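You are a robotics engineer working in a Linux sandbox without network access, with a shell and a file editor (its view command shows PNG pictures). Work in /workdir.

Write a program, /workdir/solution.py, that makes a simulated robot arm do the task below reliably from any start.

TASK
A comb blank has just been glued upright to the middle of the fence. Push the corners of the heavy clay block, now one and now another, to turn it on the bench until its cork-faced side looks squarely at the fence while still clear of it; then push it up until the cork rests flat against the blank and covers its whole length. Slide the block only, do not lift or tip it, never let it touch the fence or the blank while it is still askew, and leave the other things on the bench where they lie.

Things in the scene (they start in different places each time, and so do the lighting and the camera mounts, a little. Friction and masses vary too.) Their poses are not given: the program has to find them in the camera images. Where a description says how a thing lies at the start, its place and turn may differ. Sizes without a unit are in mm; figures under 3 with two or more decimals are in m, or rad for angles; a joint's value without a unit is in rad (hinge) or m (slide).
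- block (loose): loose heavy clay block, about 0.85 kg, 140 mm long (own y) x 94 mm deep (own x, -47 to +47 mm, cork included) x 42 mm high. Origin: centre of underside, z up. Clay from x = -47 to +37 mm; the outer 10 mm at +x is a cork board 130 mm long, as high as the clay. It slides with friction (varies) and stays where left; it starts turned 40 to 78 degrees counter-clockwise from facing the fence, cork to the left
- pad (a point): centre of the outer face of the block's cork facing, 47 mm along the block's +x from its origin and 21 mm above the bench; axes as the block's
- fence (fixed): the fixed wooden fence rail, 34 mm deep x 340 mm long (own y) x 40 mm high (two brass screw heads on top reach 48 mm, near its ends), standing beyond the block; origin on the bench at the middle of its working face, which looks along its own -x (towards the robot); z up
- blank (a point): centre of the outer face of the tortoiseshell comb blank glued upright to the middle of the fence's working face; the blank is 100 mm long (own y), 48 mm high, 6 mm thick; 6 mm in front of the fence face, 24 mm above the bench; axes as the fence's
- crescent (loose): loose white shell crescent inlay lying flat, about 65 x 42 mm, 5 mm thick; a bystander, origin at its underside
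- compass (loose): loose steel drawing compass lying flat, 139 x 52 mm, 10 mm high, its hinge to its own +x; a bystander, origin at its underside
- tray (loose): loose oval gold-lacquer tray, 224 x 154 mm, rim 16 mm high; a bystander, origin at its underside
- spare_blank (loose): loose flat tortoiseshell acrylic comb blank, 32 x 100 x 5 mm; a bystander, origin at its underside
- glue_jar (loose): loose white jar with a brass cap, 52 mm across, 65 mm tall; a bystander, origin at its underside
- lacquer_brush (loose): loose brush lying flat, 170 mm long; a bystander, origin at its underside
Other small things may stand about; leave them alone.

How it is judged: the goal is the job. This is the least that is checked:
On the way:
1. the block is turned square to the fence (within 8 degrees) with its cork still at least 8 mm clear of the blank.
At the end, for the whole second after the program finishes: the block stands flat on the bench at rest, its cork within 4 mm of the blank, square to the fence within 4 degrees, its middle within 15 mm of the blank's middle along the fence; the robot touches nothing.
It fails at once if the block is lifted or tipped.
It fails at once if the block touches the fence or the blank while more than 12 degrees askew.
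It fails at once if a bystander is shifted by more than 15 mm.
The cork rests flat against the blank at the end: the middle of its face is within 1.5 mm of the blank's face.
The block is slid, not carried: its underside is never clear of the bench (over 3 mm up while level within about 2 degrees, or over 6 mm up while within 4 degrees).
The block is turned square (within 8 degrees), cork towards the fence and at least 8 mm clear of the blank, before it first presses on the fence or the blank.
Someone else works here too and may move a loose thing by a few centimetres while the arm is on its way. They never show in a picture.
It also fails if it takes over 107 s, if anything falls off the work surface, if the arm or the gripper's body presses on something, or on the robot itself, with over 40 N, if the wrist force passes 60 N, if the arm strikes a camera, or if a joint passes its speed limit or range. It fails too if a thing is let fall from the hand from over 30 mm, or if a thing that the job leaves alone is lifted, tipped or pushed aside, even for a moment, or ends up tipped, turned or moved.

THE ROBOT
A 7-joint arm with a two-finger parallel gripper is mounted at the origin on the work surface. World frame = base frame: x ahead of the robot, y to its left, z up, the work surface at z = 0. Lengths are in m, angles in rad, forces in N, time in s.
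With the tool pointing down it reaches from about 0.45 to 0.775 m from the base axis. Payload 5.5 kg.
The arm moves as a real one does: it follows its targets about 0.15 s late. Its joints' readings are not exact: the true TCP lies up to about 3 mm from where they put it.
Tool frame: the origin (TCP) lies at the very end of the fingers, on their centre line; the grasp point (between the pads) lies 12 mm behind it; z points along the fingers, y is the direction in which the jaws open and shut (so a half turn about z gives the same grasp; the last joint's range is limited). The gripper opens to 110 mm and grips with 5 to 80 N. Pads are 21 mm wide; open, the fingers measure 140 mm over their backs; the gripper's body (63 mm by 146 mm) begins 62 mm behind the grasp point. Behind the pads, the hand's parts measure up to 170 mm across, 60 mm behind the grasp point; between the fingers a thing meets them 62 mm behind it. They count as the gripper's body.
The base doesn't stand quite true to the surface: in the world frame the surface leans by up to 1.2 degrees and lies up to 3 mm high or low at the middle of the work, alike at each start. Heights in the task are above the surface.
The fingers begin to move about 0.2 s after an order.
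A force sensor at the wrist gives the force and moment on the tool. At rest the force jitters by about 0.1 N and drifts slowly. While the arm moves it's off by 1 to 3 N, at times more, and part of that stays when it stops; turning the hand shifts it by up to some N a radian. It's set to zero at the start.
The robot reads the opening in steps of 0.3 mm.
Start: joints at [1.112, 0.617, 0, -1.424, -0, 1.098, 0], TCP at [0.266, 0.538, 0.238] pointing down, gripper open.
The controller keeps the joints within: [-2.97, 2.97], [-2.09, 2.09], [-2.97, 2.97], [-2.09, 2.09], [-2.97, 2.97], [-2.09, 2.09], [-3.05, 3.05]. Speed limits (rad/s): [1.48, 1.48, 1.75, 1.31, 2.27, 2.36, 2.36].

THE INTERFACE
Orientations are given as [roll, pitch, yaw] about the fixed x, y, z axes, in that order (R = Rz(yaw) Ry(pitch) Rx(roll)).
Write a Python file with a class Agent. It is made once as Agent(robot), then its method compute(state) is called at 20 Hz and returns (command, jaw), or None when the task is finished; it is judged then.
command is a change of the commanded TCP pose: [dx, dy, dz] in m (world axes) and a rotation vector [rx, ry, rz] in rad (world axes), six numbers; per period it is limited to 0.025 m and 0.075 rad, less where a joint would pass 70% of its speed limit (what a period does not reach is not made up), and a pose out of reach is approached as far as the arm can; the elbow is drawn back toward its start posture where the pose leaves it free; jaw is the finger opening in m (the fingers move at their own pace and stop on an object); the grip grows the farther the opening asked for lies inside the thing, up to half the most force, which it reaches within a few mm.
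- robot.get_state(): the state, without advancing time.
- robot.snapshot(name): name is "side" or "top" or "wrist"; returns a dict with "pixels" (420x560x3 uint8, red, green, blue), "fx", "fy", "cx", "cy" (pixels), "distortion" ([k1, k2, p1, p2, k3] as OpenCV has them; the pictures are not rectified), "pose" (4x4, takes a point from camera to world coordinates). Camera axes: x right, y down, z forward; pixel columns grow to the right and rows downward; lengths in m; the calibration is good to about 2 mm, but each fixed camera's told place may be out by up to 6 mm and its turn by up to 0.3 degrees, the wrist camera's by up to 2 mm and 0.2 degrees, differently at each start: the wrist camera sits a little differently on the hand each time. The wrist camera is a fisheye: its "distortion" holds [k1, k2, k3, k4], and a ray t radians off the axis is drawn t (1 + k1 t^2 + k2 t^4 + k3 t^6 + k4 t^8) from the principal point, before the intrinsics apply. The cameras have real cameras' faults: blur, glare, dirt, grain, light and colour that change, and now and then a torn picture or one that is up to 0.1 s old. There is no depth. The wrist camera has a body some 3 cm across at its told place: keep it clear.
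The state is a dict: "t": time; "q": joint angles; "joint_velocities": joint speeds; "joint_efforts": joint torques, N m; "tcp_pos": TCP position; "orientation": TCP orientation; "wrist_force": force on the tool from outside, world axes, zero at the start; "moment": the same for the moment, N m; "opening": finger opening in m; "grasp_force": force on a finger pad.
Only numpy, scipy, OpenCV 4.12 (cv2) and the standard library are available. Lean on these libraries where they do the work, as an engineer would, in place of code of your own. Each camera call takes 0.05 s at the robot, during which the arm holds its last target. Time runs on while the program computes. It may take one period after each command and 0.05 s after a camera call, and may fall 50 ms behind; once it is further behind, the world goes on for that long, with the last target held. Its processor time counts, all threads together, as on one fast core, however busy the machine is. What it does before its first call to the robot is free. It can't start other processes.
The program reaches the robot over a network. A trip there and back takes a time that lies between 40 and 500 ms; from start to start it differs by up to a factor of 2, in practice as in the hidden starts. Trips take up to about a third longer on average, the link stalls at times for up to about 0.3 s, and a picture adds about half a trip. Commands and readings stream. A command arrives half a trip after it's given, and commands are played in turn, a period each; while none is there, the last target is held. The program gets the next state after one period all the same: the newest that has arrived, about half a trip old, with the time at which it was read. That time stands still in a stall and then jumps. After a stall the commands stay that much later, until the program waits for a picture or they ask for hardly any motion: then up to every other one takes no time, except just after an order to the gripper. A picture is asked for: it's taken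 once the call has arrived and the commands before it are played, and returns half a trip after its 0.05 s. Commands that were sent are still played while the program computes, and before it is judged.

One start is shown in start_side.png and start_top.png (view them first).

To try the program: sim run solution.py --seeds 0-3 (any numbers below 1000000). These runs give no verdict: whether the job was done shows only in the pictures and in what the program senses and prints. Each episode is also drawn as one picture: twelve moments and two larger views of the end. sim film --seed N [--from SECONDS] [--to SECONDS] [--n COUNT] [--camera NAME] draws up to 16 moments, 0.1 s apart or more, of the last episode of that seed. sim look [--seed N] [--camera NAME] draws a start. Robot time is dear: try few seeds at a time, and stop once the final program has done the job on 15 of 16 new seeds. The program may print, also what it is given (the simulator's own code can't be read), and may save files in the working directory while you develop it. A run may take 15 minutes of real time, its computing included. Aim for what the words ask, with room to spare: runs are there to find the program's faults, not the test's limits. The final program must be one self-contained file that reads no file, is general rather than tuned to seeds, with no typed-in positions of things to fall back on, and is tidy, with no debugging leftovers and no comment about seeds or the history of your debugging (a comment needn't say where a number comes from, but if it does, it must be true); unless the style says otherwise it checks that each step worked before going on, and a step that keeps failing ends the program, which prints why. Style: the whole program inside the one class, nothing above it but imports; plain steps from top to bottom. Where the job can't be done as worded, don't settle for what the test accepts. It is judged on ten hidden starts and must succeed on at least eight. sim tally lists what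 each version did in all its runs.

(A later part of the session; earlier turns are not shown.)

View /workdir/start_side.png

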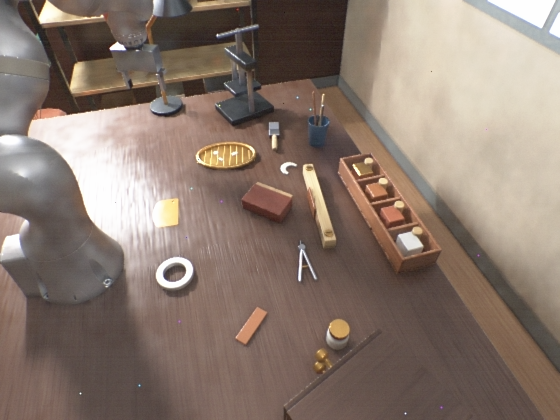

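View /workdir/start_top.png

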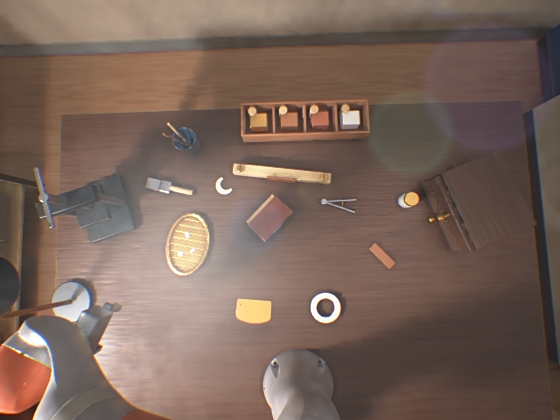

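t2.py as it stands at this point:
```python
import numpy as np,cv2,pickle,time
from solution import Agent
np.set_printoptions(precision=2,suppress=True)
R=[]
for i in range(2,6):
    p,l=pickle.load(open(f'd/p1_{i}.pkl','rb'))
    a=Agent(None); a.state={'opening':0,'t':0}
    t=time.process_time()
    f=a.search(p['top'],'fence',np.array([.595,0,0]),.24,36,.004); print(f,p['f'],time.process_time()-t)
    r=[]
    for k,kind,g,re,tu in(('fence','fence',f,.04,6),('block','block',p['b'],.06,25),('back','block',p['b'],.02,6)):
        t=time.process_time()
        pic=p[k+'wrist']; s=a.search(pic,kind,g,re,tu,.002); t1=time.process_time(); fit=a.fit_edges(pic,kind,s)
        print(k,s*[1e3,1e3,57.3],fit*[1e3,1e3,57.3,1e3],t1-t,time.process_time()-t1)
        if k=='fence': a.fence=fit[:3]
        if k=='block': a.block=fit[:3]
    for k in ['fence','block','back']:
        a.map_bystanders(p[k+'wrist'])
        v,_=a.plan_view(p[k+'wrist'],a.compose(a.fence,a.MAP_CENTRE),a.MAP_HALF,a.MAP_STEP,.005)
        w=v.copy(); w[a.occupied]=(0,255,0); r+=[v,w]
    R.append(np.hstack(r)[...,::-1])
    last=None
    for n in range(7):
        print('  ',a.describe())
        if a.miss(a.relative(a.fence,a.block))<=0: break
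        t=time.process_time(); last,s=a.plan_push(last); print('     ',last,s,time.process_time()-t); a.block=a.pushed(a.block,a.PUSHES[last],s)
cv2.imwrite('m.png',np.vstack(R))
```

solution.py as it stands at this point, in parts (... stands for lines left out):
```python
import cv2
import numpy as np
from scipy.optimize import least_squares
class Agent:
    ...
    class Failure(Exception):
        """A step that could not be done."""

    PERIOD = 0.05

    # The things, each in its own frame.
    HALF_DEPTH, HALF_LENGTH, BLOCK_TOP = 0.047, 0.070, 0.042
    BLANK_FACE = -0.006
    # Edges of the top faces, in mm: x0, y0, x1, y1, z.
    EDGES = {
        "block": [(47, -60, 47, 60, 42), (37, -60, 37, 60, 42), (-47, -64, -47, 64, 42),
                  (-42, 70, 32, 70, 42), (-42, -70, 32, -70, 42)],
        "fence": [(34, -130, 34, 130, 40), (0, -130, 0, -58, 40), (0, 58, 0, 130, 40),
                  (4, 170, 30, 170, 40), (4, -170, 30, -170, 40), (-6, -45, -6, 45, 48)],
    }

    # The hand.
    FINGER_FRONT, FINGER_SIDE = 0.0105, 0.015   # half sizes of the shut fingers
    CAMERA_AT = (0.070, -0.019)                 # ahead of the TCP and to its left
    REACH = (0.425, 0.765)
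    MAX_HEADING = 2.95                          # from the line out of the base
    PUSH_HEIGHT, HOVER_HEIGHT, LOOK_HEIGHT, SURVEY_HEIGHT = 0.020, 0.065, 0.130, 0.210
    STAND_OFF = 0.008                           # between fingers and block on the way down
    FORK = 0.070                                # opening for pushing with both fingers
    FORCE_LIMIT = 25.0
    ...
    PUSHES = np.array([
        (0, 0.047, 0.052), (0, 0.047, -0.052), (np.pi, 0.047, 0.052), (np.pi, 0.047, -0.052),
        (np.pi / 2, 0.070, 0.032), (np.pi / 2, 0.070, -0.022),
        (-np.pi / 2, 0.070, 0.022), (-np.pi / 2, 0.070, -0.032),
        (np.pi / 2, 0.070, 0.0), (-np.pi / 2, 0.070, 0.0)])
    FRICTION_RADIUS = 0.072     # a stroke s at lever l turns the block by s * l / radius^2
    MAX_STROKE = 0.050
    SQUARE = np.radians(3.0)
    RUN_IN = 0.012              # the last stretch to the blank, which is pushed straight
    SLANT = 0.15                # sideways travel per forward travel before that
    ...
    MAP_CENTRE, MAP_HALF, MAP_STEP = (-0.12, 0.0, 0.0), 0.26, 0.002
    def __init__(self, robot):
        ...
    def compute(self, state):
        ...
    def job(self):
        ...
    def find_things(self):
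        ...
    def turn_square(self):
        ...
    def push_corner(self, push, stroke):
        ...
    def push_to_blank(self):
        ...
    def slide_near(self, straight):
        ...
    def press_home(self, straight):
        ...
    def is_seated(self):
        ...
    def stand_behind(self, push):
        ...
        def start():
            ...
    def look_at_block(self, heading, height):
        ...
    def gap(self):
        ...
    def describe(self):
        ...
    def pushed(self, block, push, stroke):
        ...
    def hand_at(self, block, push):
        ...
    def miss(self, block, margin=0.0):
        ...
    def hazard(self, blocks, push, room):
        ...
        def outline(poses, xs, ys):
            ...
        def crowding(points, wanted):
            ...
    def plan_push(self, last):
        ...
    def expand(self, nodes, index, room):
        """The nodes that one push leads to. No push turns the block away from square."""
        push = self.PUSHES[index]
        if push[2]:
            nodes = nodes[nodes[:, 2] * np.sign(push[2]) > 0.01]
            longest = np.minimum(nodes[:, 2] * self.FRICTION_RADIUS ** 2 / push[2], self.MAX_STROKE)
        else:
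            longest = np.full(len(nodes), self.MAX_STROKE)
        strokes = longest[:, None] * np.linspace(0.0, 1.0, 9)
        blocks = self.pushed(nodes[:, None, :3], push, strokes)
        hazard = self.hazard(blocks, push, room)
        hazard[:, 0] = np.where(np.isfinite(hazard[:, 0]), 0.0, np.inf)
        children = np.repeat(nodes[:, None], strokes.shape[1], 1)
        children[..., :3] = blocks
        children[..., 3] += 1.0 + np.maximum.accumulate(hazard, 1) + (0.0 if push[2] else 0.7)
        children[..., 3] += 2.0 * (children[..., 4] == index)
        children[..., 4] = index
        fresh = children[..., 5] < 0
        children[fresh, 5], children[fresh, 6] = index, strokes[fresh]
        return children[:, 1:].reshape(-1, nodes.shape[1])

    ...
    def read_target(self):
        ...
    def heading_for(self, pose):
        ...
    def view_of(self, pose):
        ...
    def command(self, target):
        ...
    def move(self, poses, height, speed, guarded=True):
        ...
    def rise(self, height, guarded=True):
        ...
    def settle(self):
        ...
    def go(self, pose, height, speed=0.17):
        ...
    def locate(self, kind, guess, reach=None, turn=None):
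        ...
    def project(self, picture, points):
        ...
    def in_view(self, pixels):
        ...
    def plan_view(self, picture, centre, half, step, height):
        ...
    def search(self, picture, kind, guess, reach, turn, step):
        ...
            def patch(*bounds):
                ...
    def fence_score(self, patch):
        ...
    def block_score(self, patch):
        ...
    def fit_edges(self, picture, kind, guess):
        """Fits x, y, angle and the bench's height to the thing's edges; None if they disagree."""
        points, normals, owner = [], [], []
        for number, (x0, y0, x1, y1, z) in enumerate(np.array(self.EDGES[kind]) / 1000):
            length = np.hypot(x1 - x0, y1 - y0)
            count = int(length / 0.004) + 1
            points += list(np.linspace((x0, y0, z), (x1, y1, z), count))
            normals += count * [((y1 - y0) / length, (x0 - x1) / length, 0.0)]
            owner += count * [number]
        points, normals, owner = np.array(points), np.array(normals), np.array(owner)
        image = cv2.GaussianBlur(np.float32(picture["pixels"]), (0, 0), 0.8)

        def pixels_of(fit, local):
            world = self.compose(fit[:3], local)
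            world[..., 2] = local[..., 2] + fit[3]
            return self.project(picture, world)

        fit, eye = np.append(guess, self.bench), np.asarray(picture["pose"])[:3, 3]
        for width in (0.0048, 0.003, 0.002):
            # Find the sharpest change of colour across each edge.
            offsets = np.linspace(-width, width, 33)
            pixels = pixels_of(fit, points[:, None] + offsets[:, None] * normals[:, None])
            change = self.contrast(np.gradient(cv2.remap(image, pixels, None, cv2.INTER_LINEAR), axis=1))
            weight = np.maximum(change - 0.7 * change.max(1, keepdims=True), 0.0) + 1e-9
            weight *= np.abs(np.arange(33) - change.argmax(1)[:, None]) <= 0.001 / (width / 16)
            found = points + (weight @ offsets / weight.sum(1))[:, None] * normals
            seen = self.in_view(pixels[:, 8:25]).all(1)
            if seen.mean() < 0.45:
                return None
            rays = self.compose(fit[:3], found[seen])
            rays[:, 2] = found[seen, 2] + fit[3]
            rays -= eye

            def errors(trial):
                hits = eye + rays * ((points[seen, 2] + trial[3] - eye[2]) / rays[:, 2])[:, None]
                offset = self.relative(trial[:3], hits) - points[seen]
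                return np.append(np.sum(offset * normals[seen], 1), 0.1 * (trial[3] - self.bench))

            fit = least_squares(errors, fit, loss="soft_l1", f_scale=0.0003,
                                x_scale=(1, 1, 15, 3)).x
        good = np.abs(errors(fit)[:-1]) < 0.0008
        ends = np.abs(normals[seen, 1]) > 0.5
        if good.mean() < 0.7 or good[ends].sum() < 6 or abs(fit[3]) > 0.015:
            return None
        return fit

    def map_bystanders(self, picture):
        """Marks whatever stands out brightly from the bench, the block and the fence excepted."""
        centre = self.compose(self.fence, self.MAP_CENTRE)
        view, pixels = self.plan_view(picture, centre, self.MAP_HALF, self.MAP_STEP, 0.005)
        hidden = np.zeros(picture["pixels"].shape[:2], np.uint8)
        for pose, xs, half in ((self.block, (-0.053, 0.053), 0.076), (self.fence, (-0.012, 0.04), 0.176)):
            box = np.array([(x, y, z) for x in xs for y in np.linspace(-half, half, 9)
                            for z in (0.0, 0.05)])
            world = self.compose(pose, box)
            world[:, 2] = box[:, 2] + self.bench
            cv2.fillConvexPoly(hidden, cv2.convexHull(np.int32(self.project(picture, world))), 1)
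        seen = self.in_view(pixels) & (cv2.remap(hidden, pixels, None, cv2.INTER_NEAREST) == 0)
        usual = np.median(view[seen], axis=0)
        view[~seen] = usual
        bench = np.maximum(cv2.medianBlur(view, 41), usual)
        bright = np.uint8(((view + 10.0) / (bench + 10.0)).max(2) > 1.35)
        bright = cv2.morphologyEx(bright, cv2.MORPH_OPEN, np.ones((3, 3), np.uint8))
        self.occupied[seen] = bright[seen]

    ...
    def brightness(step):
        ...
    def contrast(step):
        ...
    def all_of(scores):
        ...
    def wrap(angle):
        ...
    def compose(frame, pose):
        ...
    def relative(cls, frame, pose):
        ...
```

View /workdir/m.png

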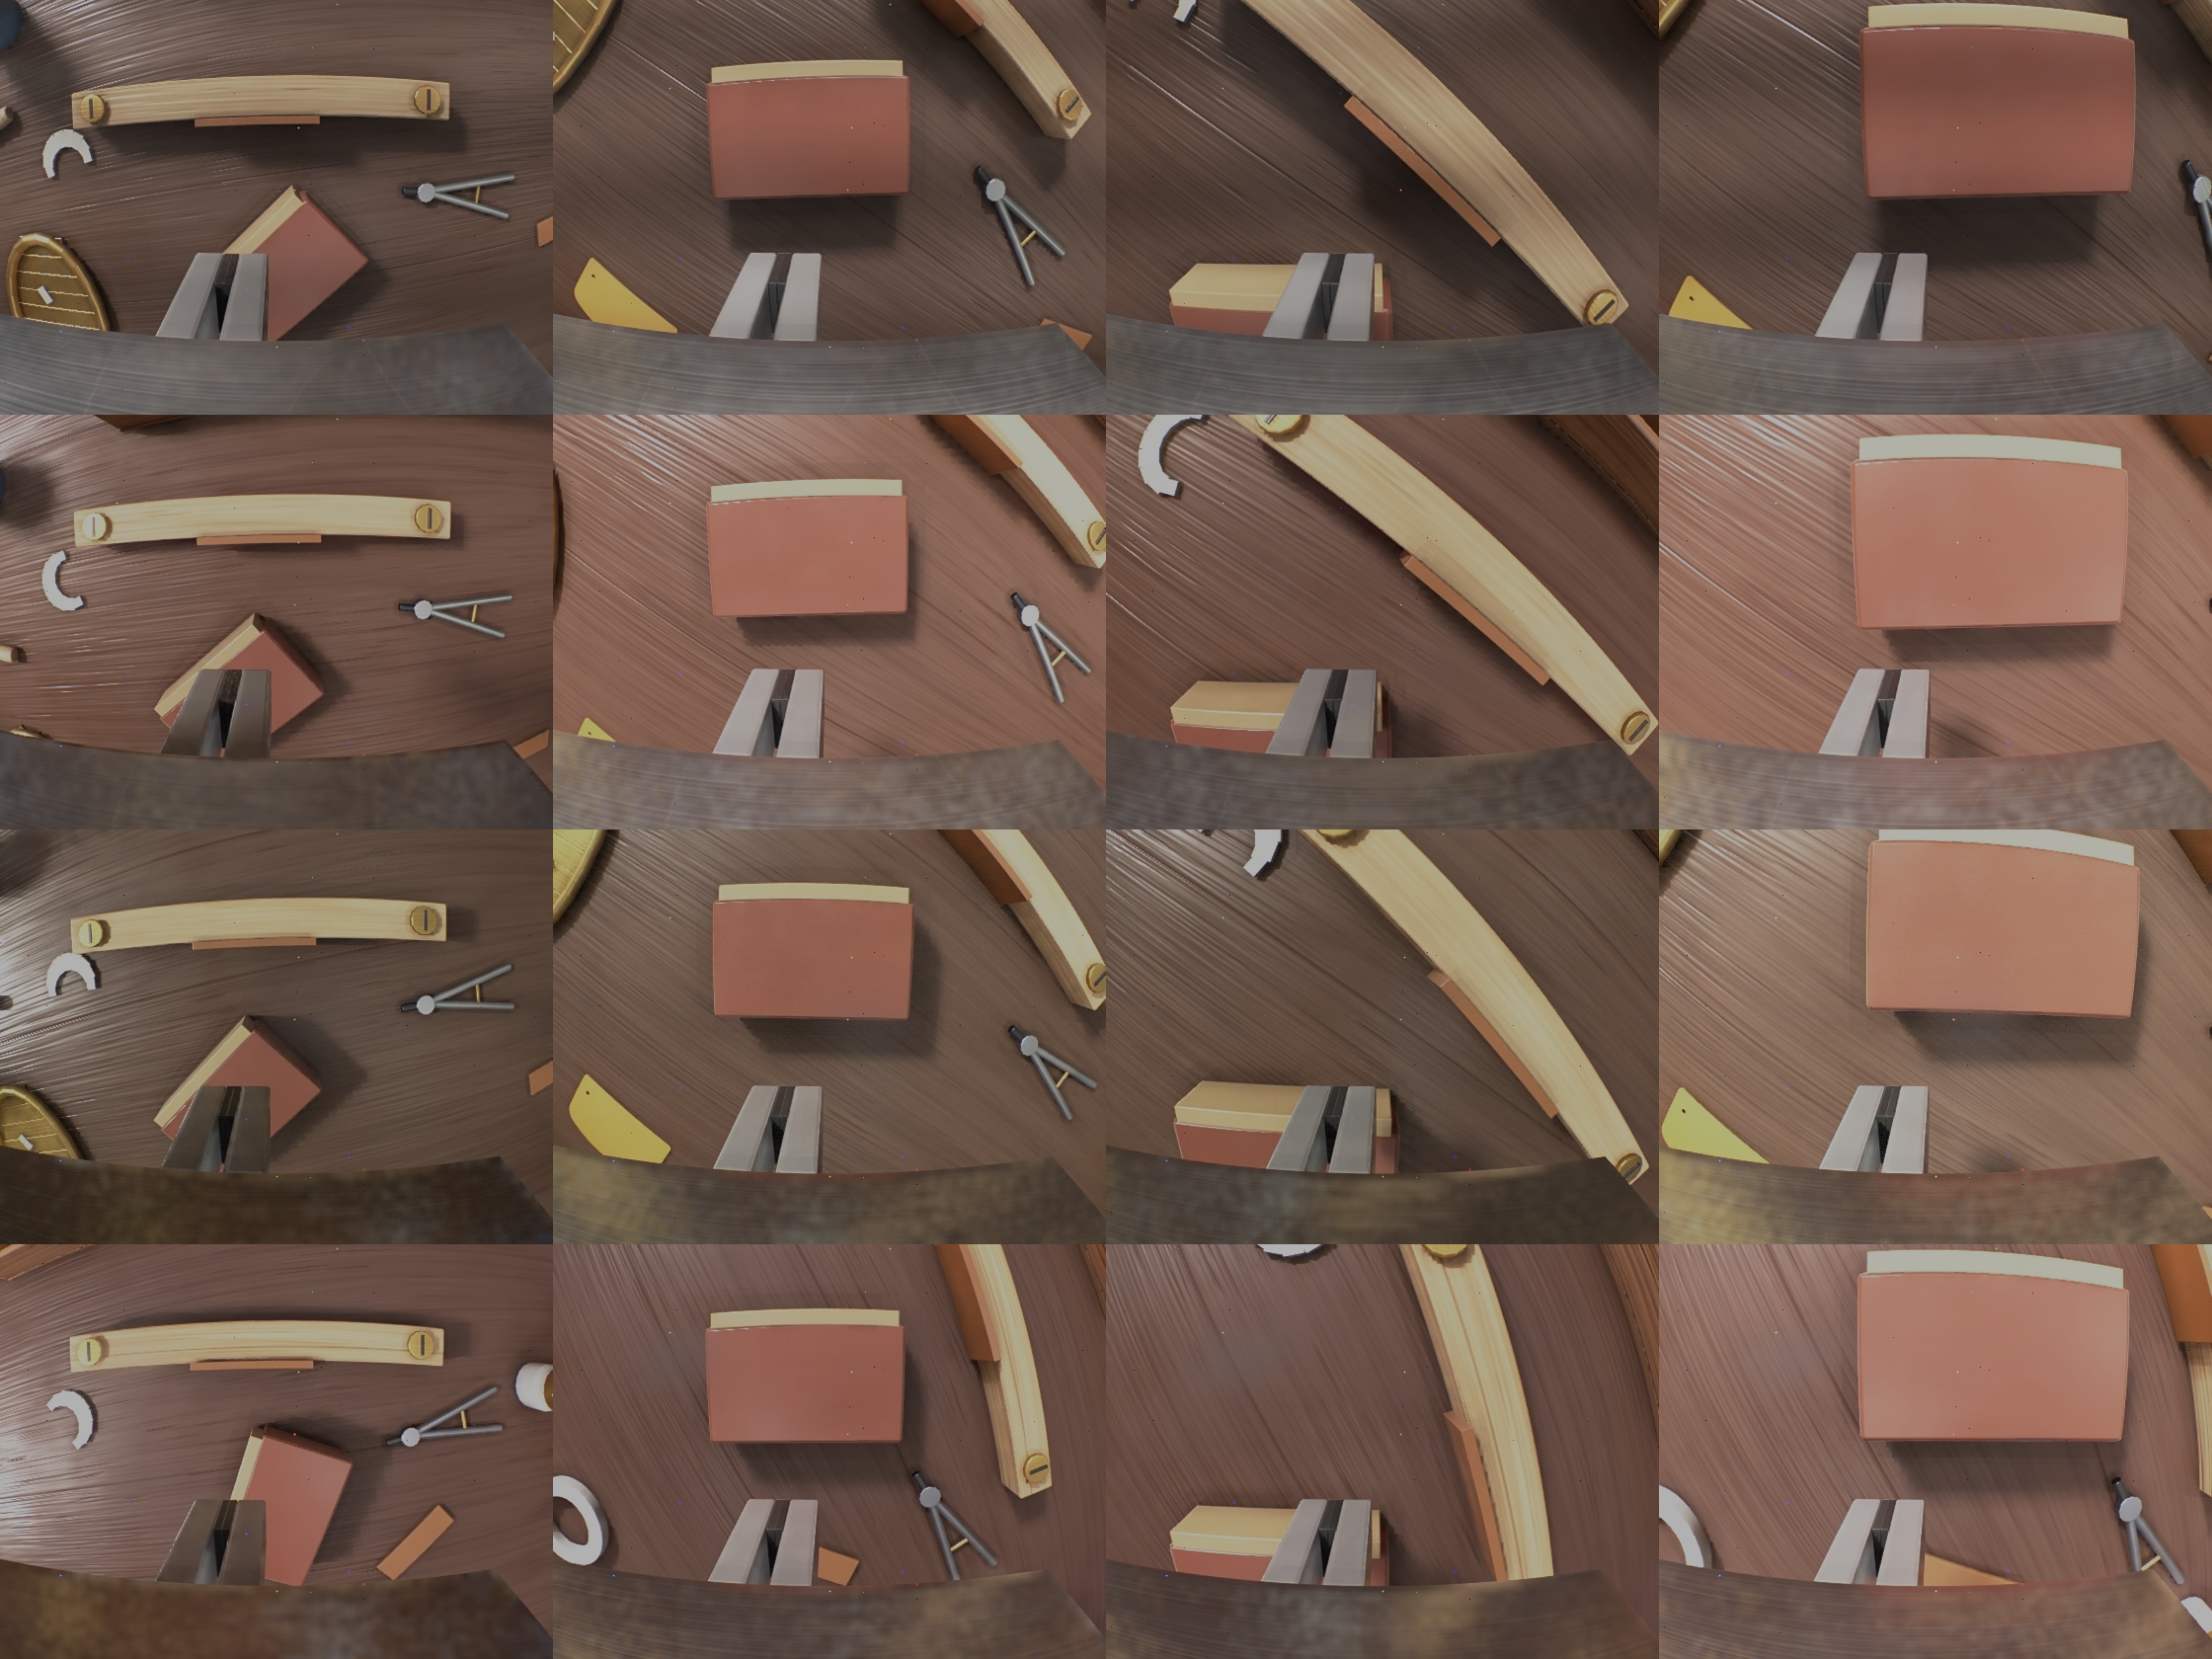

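```bash
cd /workdir; sed -i 's/fit\*\[1e3,1e3,57.3,1e3\]/None if fit is None else fit*[1e3,1e3,57.3,1e3]/' t2.py; OMP_NUM_THREADS=1 python3 t2.py
```

View /workdir/m.png

```text
[ 0.67  0.09 -0.14] [ 0.67  0.09 -0.14] 0.08722941100000003
fence [671.46  84.18  -8.  ] [670.35  84.42  -7.02  -2.14] 0.006942078000000018 0.012353933999999955
block [524.53  86.29  38.  ] [524.83  86.5   37.45  -3.38] 0.014435366999999977 0.01179371400000001
back [524.42  86.2   36.  ] [525.92  86.07  37.56  -3.2 ] 0.006047926999999953 0.011050423000000031
   gap 91.7 mm, -15.7 mm off the middle, 44.5 degrees askew, at 0.0 s
      6 0.037500000000000006 0.032084057000000055
   gap 67.7 mm, -44.5 mm off the middle, 35.4 degrees askew, at 0.0 s
      4 0.043750000000000004 0.01967091200000004
   gap 87.9 mm, -5.8 mm off the middle, 19.9 degrees askew, at 0.0 s
      0 0.03459063683519451 0.007760739000000072
   gap 54.0 mm, 0.1 mm off the middle, 0.0 degrees askew, at 0.0 s
[ 0.73  0.05 -0.1 ] [ 0.73  0.05 -0.1 ] 0.07179832200000003
fence [728.36  44.3   -6.  ] [728.07  43.74  -5.05  -3.13] 0.008593960000000012 0.012671153999999962
block [577.9   85.15  36.  ] [579.11  85.7   35.65  -3.58] 0.01733448000000004 0.012606103999999951
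back [577.77  85.23  34.  ] None 0.005549275999999992 0.015180548000000016
   gap 99.1 mm, 28.7 mm off the middle, 40.7 degrees askew, at 0.0 s
      6 0.05 0.024893258999999945
   gap 70.7 mm, -12.4 mm off the middle, 28.5 degrees askew, at 0.0 s
      0 0.04966077720436462 0.009001030000000076
   gap 23.1 mm, -0.3 mm off the middle, 0.0 degrees askew, at 0.0 s
[ 0.66  0.02 -0.21] [ 0.66  0.02 -0.21] 0.08588666899999997
fence [664.31  18.27 -10.  ] [664.15  19.95 -10.41  -4.51] 0.007965150000000087 0.013582664999999938
block [522.28  72.98  35.  ] [521.96  73.37  34.75  -5.77] 0.01724182899999993 0.01259470500000004
back [522.25  72.83  34.  ] [522.56  72.89  34.96  -3.7 ] 0.0050731760000000126 0.012743775000000013
   gap 96.5 mm, 26.9 mm off the middle, 45.2 degrees askew, at 0.0 s
      2 0.037500000000000006 0.02267338600000013
   gap 127.3 mm, 5.8 mm off the middle, 23.6 degrees askew, at 0.0 s
      0 0.041071582224504424 0.008425160000000043
   gap 87.3 mm, 14.1 mm off the middle, 0.0 degrees askew, at 0.0 s
[ 0.69 -0.09 -0.14] [ 0.7  -0.09 -0.14] 0.078440281
fence [697.59 -89.15  -8.  ] [698.22 -88.6   -7.57  -5.54] 0.008271050000000058 0.013420545000000006
block [554.64 -93.03  63.  ] [554.8  -92.57  63.99  -7.52] 0.01701646999999995 0.013520603999999992
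back [554.67 -93.05  64.  ] [555.84 -92.58  63.74  -5.5 ] 0.0046748560000000605 0.012288273999999877
   gap 88.6 mm, -22.8 mm off the middle, 71.6 degrees askew, at 0.0 s
      0 0.037500000000000006 0.03666096200000002
   gap 70.4 mm, 9.7 mm off the middle, 50.0 degrees askew, at 0.0 s
      2 0.037500000000000006 0.019407002999999978
   gap 99.3 mm, -13.9 mm off the middle, 28.5 degrees askew, at 0.0 s
      0 0.04951109797549041 0.007572198999999946
   gap 51.8 mm, -1.8 mm off the middle, 0.0 degrees askew, at 0.0 s
```

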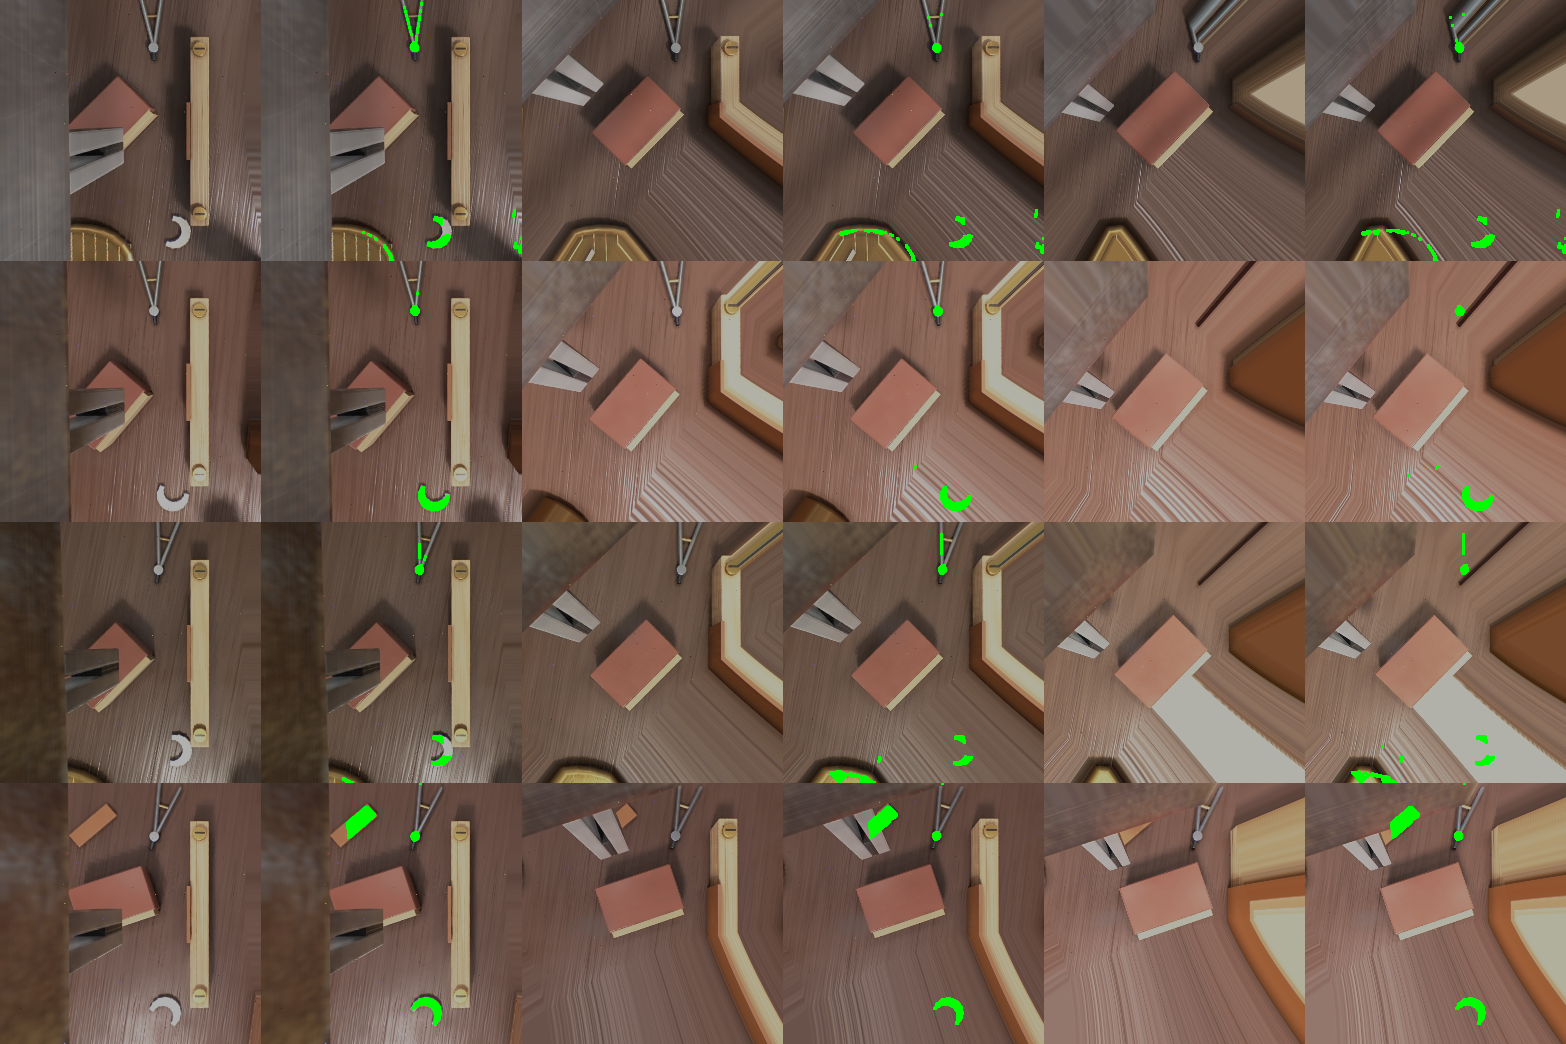

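```bash
cd /workdir; cat > t3.py <<'E'
import numpy as np,cv2,pickle
src=open('solution.py').read().replace("        ends = np.abs","        print(fit*[1e3,1e3,57.3,1e3],seen.mean(),good.mean());[print(k,(errors(fit)[:-1][owner[seen]==k]*1e3).round(1)) for k in range(6)]\n        ends = np.abs")
exec(src)
np.set_printoptions(precision=2,suppress=True,linewidth=200)
for i,k in((3,'back'),(3,'block'),(5,'block'),(3,'fence')):
    p,l=pickle.load(open(f'd/p1_{i}.pkl','rb'))
    a=Agent(None); a.state={'opening':0,'t':0}
    kind='fence' if k=='fence' else 'block'
    pic=p[k+'wrist']; s=a.search(pic,kind,p[kind[0]],.02,6,.002); a.fit_edges(pic,kind,s)
p,l=pickle.load(open(f'd/p1_3.pkl','rb'))
cv2.imwrite('m.png',cv2.resize(p['backwrist']['pixels'][:260,160:540,::-1],None,fx=4,fy=4,interpolation=cv2.INTER_CUBIC))
E
python3 t3.py
```

View /workdir/m.png

```text
[579.73  85.47  34.97  -2.27] 1.0 0.6541353383458647
0 [ 0.2  0.2  0.2  0.2  0.2  0.2  0.2 -0.   0.   0.2  0.2  0.   0.2  0.   0.2  0.1  0.2  0.2  0.2  0.1  0.1  0.1  0.1  0.2  0.3  0.1  0.1  0.1  0.1  0.3  0.3]
1 [-1.1 -1.1 -1.2 -1.3 -1.3 -1.2 -1.1 -1.3 -1.2 -1.1 -1.3 -1.1 -1.3 -1.1 -1.3 -1.3 -1.1 -1.2 -1.3 -1.3 -1.3 -1.3 -1.3 -1.3 -1.2 -1.2 -1.3 -1.2 -1.3 -1.2 -1.4]
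2 [ 1.3  1.3  1.3  1.2 -0.7  1.   1.1  1.  -0.9  0.8  0.8  0.9  0.5  0.6  0.6  0.7 -0.5  0.4  0.4  0.3  0.3  0.4  0.3 -0.  -1.3 -1.1  0.1  0.2  0.3  0.2  0.2  0.2  0.2]
3 [ 0.  -0.1 -0.3 -0.1 -0.3 -0.1 -0.3 -0.2 -0.4 -0.2 -0.  -0.4 -0.2 -0.1 -0.3 -0.5 -0.5 -0.2  1.9]
4 [-0.8  0.6 -1.1 -0.9  0.6  0.2  0.5  0.2  0.5  0.3  0.3  0.5  0.4  0.3  0.2  0.2  0.2  0.3  0.3]
5 []
[579.11  85.74  35.62  -3.69] 1.0 0.7368421052631579
0 [-0.5 -0.4 -0.3 -0.1 -0.  -0.  -0.   0.   0.1  0.1  0.2  0.2  0.2  0.1  0.1  0.3  0.5  0.2  0.2  0.5  0.7  0.3  0.6  0.6  0.6  0.9  0.6  1.   0.7  1.   0.8]
1 [-1.7 -1.7 -1.6 -1.5 -1.3 -1.3 -1.3 -1.4 -1.2 -1.2 -1.2 -1.3 -1.2 -1.1 -0.9 -0.8 -0.8 -0.9 -0.9 -0.6 -0.8 -0.8 -0.6 -0.7 -0.6 -0.4 -0.7 -0.3 -0.6 -0.3 -0.6]
2 [ 0.4  0.3  0.4  0.5  0.5  0.6  0.4  0.4  0.5  0.6  0.7  0.7  0.3  0.3  0.5  0.6  0.7  0.4  0.4  0.4  0.4 -0.7 -0.7 -0.   0.2 -0.  -0.6 -0.8 -0.7 -0.7  0.9  1.1  1.2]
3 [-0.6 -0.7 -0.4 -0.7 -0.4 -0.7 -0.2  0.  -0.3 -0.  -0.2 -0.1  0.2  0.1  0.   0.2 -0.1 -0.1 -1. ]
4 [ 0.9  0.6  0.7  0.6  0.5  1.   0.9  1.1  0.8  1.   1.1  1.2  0.9 -0.3 -0.4 -0.4 -0.4 -0.4 -0.4]
5 []
[554.79 -92.57  63.99  -7.54] 1.0 0.706766917293233
0 [-0.3 -0.2  0.1 -0.  -0.1 -0.2 -0.   0.   0.1  0.2  0.2  0.2  0.2  0.2  0.2  0.2  0.1  0.1 -0.   0.1  0.3  0.4  0.1  0.1  0.3  0.3  0.2  0.4  0.4  0.2  0.5]
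1 [-1.3 -1.1 -1.1 -1.2 -1.1 -1.2 -1.2 -1.1 -1.  -1.  -1.  -1.  -1.  -1.  -1.  -0.9 -0.9 -1.  -1.  -1.  -1.  -0.9 -0.7 -0.9 -1.  -0.8 -0.7 -1.  -0.8 -0.6 -0.7]
2 [0.6 0.7 0.6 0.6 0.6 0.7 0.7 0.2 0.2 0.2 0.2 0.2 0.2 0.2 0.3 0.3 0.3 0.3 0.3 0.2 0.  0.1 0.1 0.1 0.2 0.1 0.1 0.1 0.  0.2 0.3 0.3 0.3]
3 [-0.2 -0.6 -0.3 -0.3 -0.4 -0.3  0.  -0.5 -0.3 -0.1 -0.5 -0.4 -0.3 -0.1 -0.  -0.1 -0.2  0.  -0.3]
4 [ 1.5  1.4  1.4  1.6  1.5  1.6  1.5  1.4  1.1  1.7  1.7  1.5  0.2 -0.  -0.  -0.1 -0.2 -0.2 -0.2]
5 []
[728.07  43.74  -5.06  -3.12] 1.0 1.0
0 [-0.2  0.1 -0.1 -0.   0.1  0.  -0.2 -0.2  0.1  0.  -0.1 -0.1 -0.1  0.   0.1  0.  -0.1 -0.2 -0.2 -0.1 -0.2 -0.  -0.1 -0.1 -0.1 -0.1 -0.   0.  -0.  -0.2 -0.2 -0.1 -0.   0.   0.1 -0.2 -0.1 -0.1  0.
  0.2 -0.1 -0.2 -0.  -0.1 -0.2 -0.1  0.  -0.2 -0.1 -0.1 -0.1  0.1  0.1 -0.1  0.  -0.2  0.1 -0.2  0.  -0.  -0.  -0.3 -0.1 -0.2 -0.  -0. ]
1 [ 0.1  0.   0.4  0.3  0.1 -0.  -0.   0.2  0.4  0.4  0.3  0.2  0.1  0.2  0.1  0.3  0.3  0.3  0.3]
2 [ 0.   0.2  0.3  0.   0.1  0.3  0.5  0.   0.2  0.1 -0.   0.2  0.5  0.   0.2  0.4  0.   0.3  0.2]
3 [-0.3 -0.1  0.3 -0.5 -0.2  0.   0.3]
4 [ 0.3  0.2  0.  -0.  -0.  -0.1  0. ]
5 [ 0.  -0.1 -0.3 -0.5 -0.2 -0.2 -0.1 -0.2 -0.2 -0.1 -0.   0.   0.1  0.  -0.2 -0.2 -0.1  0.   0.1  0.1 -0.1 -0.1  0.1]
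```

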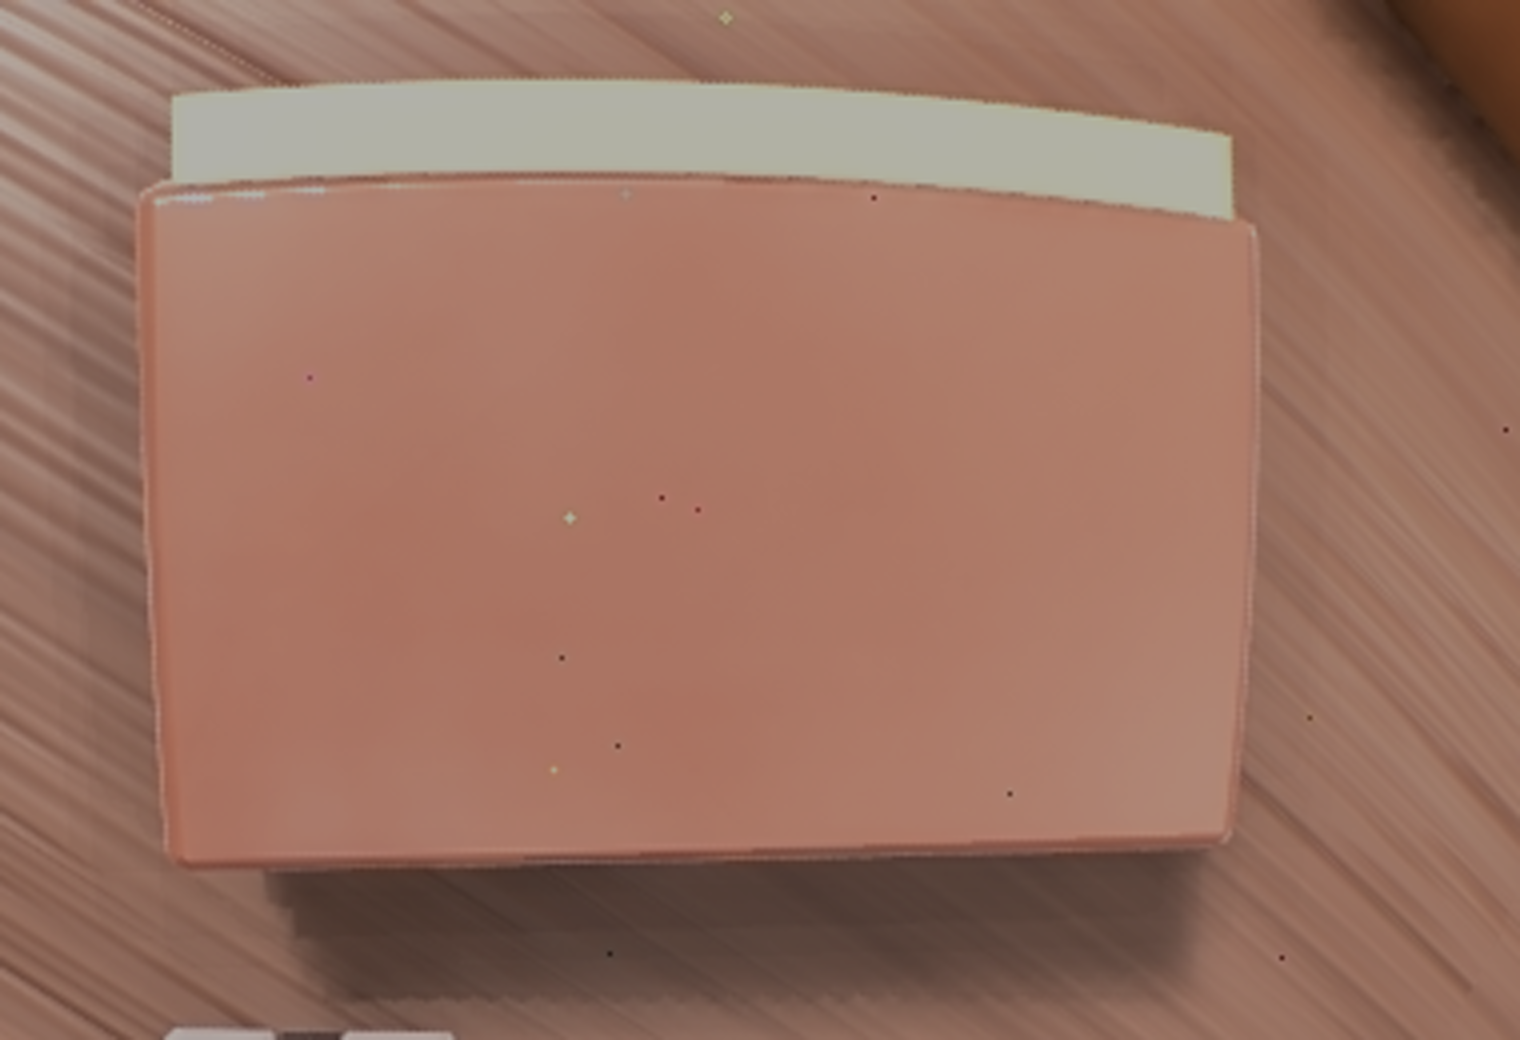

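```bash
cd /workdir; python3 - <<'E'
s=open('solution.py').read()
def rep(a,b):
    global s
    assert a in s,a
    s=s.replace(a,b)
rep('''    # Edges of the top faces, in mm: x0, y0, x1, y1, z.
''','''    # Edges of the top faces as they show, in mm: x0, y0, x1, y1, z. The clay's are rounded.
''')
rep('''[(47, -60, 47, 60, 42), (37, -60, 37, 60, 42), (-47, -64, -47, 64, 42),
                  (-42, 70, 32, 70, 42), (-42, -70, 32, -70, 42)],''','''[(47, -60, 47, 60, 42), (36, -60, 36, 60, 42), (-47, -64, -47, 64, 40),
                  (-42, 70, 32, 70, 40), (-42, -70, 32, -70, 40),
                  (40, 65, 45, 65, 42), (40, -65, 45, -65, 42)],''')
rep('''                return np.append(np.sum(offset * normals[seen], 1), 0.1 * (trial[3] - self.bench))
''','''                across = np.sum(offset * normals[seen], 1)
                return 1000 * np.append(across, 0.1 * (trial[3] - self.bench))
''')
rep('''loss="soft_l1", f_scale=0.0003,
                                x_scale=(1, 1, 15, 3)).x''','''loss="soft_l1", f_scale=0.3, x_scale="jac").x''')
rep("[:-1]) < 0.0008","[:-1]) < 1.0")
rep('''        bench = np.maximum(cv2.medianBlur(view, 41), usual)
        bright = np.uint8(((view + 10.0) / (bench + 10.0)).max(2) > 1.35)
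        bright = cv2.morphologyEx(bright, cv2.MORPH_OPEN, np.ones((3, 3), np.uint8))
        self.occupied[seen] = bright[seen]
''','''        view, bench = view + 10.0, cv2.medianBlur(view, 41) + 10.0
        brighter = (view / np.maximum(bench, usual + 10.0)).max(2) > 1.35
        tint = np.log(view / bench)
        tinted = tint.max(2) - tint.min(2) > 0.2
        marks = cv2.morphologyEx(np.uint8(brighter | tinted), cv2.MORPH_OPEN, np.ones((2, 2), np.uint8))
        _, labels, stats, _ = cv2.connectedComponentsWithStats(marks)
        large = stats[labels, cv2.CC_STAT_AREA] * self.MAP_STEP ** 2 > 150e-6
        self.occupied[seen] = (large & (marks > 0))[seen]
''')
rep("whatever stands out brightly from the bench","whatever differs from the bench in brightness or tint")
rep("(0.0 if push[2] else 0.7)","(0.0 if push[1] < self.HALF_LENGTH else 0.7)")
open('solution.py','w').write(s)
E
python3 t3.py | cut -c1-200 | grep -A0 '^\['; python3 t2.py | grep -v '^  '
cat > devtail.py <<'E'

import pickle, os
_A=Agent
class Agent(_A):
    def __init__(s,robot):
        super().__init__(robot); s.log=[]; s.fits=[]; s.maps=[]
        np.set_printoptions(precision=1,suppress=True)
    def compute(s,st):
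        r=super().compute(st); s.log.append((st,s.target.copy()))
        if r is None:
            fn=f'/workdir/d/r_{len(os.listdir("/workdir/d"))}.pkl'; print(fn)
            pickle.dump((s.fits,s.log,s.maps),open(fn,'wb'))
        return r
    def rel(s,p): return s.relative(s.fence,p)*[1e3,1e3,57.3]
    def fit_edges(s,pic,kind,g):
        f=super().fit_edges(pic,kind,g); s.fits.append((pic,kind,g,f,s.bench,s.state))
        if f is None: print('  FIT FAILED',kind,s.state['t'])
        elif s.fence is not None: print(f"  t={s.state['t']:.1f} {kind} belief",s.rel(s.block) if kind=='block' else '','seen',s.rel(f[:3]),'z',round(f[3]*1e3,1))
        return f
    def plan_push(s,last):
        r=super().plan_push(last); s.maps.append((s.occupied.copy(),s.relative(s.fence,s.block))); print('PUSH',r[0],round(r[1]*1e3)); return r
E
cat solution.py devtail.py > dev.py; sim run dev.py --seeds 10-11
```

View /workdir/m.png

```text
[579.52  85.3   34.95  -0.51] 1.0 0.9197080291970803
--
[579.22  85.64  35.27  -1.41] 1.0 0.9708029197080292
--
[554.81 -92.6   63.9   -5.48] 1.0 0.8905109489051095
--
[728.07  43.74  -5.06  -3.12] 1.0 1.0
[ 0.67  0.09 -0.14] [ 0.67  0.09 -0.14] 0.07797248999999995
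fence [671.46  84.18  -8.  ] [670.35  84.42  -7.02  -2.14] 0.007379208999999998 0.014077535999999946
block [524.53  86.29  38.  ] [524.91  86.62  37.5   -1.11] 0.016123159000000054 0.011872383999999903
back [524.42  86.2   36.  ] [525.91  85.94  37.42  -1.42] 0.004473254999999954 0.01230213499999988
[ 0.73  0.05 -0.1 ] [ 0.73  0.05 -0.1 ] 0.07846444099999994
fence [728.36  44.3   -6.  ] [728.07  43.74  -5.05  -3.13] 0.00834486000000001 0.014161996000000121
block [577.9   85.15  36.  ] [579.21  85.66  35.28  -1.36] 0.018029682000000102 0.013032504999999972
back [577.77  85.23  34.  ] [579.52  85.3   34.95  -0.51] 0.005168886999999955 0.012467414000000065
[ 0.66  0.02 -0.21] [ 0.66  0.02 -0.21] 0.08166507299999992
fence [664.31  18.27 -10.  ] [664.15  19.95 -10.41  -4.51] 0.008532109999999982 0.016789648999999907
block [522.28  72.98  35.  ] [521.96  73.37  34.56  -3.68] 0.016853119000000083 0.01188413399999999
back [522.25  72.83  34.  ] [522.5   72.83  34.36  -1.54] 0.004666185999999906 0.013502646000000063
[ 0.69 -0.09 -0.14] [ 0.7  -0.09 -0.14] 0.081118523
fence [697.59 -89.15  -8.  ] [698.22 -88.6   -7.57  -5.54] 0.00782778900000003 0.013254815000000031
block [554.64 -93.03  63.  ] [554.82 -92.6   63.9   -5.48] 0.01700616900000007 0.012086483999999897
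back [554.67 -93.05  64.  ] [555.75 -92.91  63.71  -3.83] 0.004499845999999863 0.014309466000000048
seed 10: ran (54.8 s, 0.1 s of it while the program computed)
  peaks (forces smoothed over 0.04 s; joint_speed as a share of its limit): {'wrist_N': 24.8, 'joint_speed': 0.55}
  printed:
      t=5.8 block belief [-142.5  -22.3   71.6] seen [-140.1  -20.6   71.5] z -5.2
    PUSH 0 38
      t=8.1 block belief [-140.1  -20.6   71.5] seen [-141.   -23.6   71.3] z -3.0
      t=14.5 block belief [-122.7    8.9   49.8] seen [-122.2    3.6   44.7] z -5.0
    PUSH 2 31
      t=18.2 block belief [-122.2    3.6   44.7] seen [-120.1    2.9   44.8] z -4.5
      t=24.2 block belief [-145.3  -15.3   26.8] seen [-142.5  -11.    23.5] z -5.4
    PUSH 0 41
      t=27.8 block belief [-142.5  -11.    23.5] seen [-145.   -10.    23.3] z -3.1
      t=34.3 block belief [-105.2   -1.8   -0.2] seen [-110.2   -6.    -5.8] z -3.0
    PUSH 1 10
      t=36.0 block belief [-110.2   -6.    -5.8] seen [-110.3   -5.1   -6.1] z -3.9
      t=40.9 block belief [-100.2   -5.7   -0.3] seen [-101.    -5.4    0.9] z -3.1
    Square and clear: gap 48.0 mm, -5.4 mm off the middle, 0.9 degrees askew, at 40.9 s
      t=42.4 block belief [-101.    -5.4    0.9] seen [-101.    -5.7    1.1] z -3.6
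      t=46.0 block belief [-101.    -5.7    1.1] seen [-65.4  -1.   -0. ] z -3.2
      t=52.6 fence belief  seen [-0.4 -0.1 -0. ] z -5.2
      t=52.6 block belief [-52.6  -1.    0. ] seen [-53.   -0.7   0.4] z -5.4
    Done: gap -0.0 mm, -0.7 mm off the middle, 0.4 degrees askew, at 52.6 s
    /workdir/d/r_6.pkl
seed 11: ran (82.3 s, 0.09 s of it while the program computed)
  peaks (forces smoothed over 0.04 s; joint_speed as a share of its limit): {'wrist_N': 2.53, 'joint_speed': 0.48}
  printed:
      t=5.2 block belief [-157.    24.5   46.4] seen [-150.5   27.7   44.9] z -4.1
    PUSH 2 31
      t=8.3 block belief [-150.5   27.7   44.9] seen [-149.8   29.3   44.9] z -2.1
      t=14.2 block belief [-175.    11.    26.9] seen [-172.4   15.7   24. ] z -3.1
    PUSH 0 42
      t=17.9 block belief [-172.4   15.7   24. ] seen [-173.8   12.3   23.9] z -0.8
      t=24.4 block belief [-133.4   20.9   -0.1] seen [-137.9   16.8   -5.3] z -3.5
    PUSH 7 15
      t=29.0 block belief [-137.9   16.8   -5.3] seen [-137.3   19.1   -5.4] z -3.9
    PUSH 7 15
      t=32.7 block belief [-137.3   19.1   -5.4] seen [-137.4   19.1   -5.4] z -3.9
    PUSH 7 15
      t=36.5 block belief [-137.4   19.1   -5.4] seen [-137.8   18.5   -5.5] z -2.3
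    PUSH 7 15
      t=40.3 block belief [-137.8   18.5   -5.5] seen [-137.4   19.1   -5.5] z -4.1
    PUSH 7 16
      t=43.9 block belief [-137.4   19.1   -5.5] seen [-137.6   18.7   -5.4] z -3.5
    PUSH 7 15
      t=47.6 block belief [-137.6   18.7   -5.4] seen [-137.3   19.2   -5.4] z -4.8
    PUSH 7 15
      t=51.3 block belief [-137.3   19.2   -5.4] seen [-137.2   19.3   -5.3] z -4.9
    PUSH 7 15
      t=55.0 block belief [-137.2   19.3   -5.3] seen [-137.2   19.1   -5.3] z -5.0
    PUSH 7 15
      t=58.7 block belief [-137.2   19.1   -5.3] seen [-137.2   19.2   -5.3] z -4.7
    PUSH 7 15
      t=62.3 block belief [-137.2   19.2   -5.3] seen [-137.2   19.2   -5.3] z -5.0
    PUSH 7 15
      t=65.9 block belief [-137.2   19.2   -5.3] seen [-137.2   19.3   -5.3] z -4.9
    PUSH 7 15
      t=69.5 block belief [-137.2   19.3   -5.3] seen [-137.4   18.9   -5.4] z -4.2
    PUSH 7 15
      t=73.1 block belief [-137.4   18.9   -5.4] seen [-137.3   19.2   -5.3] z -4.5
    PUSH 7 15
      t=76.6 block belief [-137.3   19.2   -5.3] seen [-137.2   19.1   -5.3] z -4.9
    PUSH 7 15
      t=80.2 block belief [-137.2   19.1   -5.3] seen [-137.3   19.1   -5.4] z -4.3
    Stopped: no time left to turn the block: gap 84.3 mm, 19.1 mm off the middle, -5.4 degrees askew, at 80.2 s
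    /workdir/d/r_7.pkl
seed 10 drawn, picture: /workdir/pics/film_8_10.png
seed 11 drawn, picture: /workdir/pics/film_8_11.png
2 run
```

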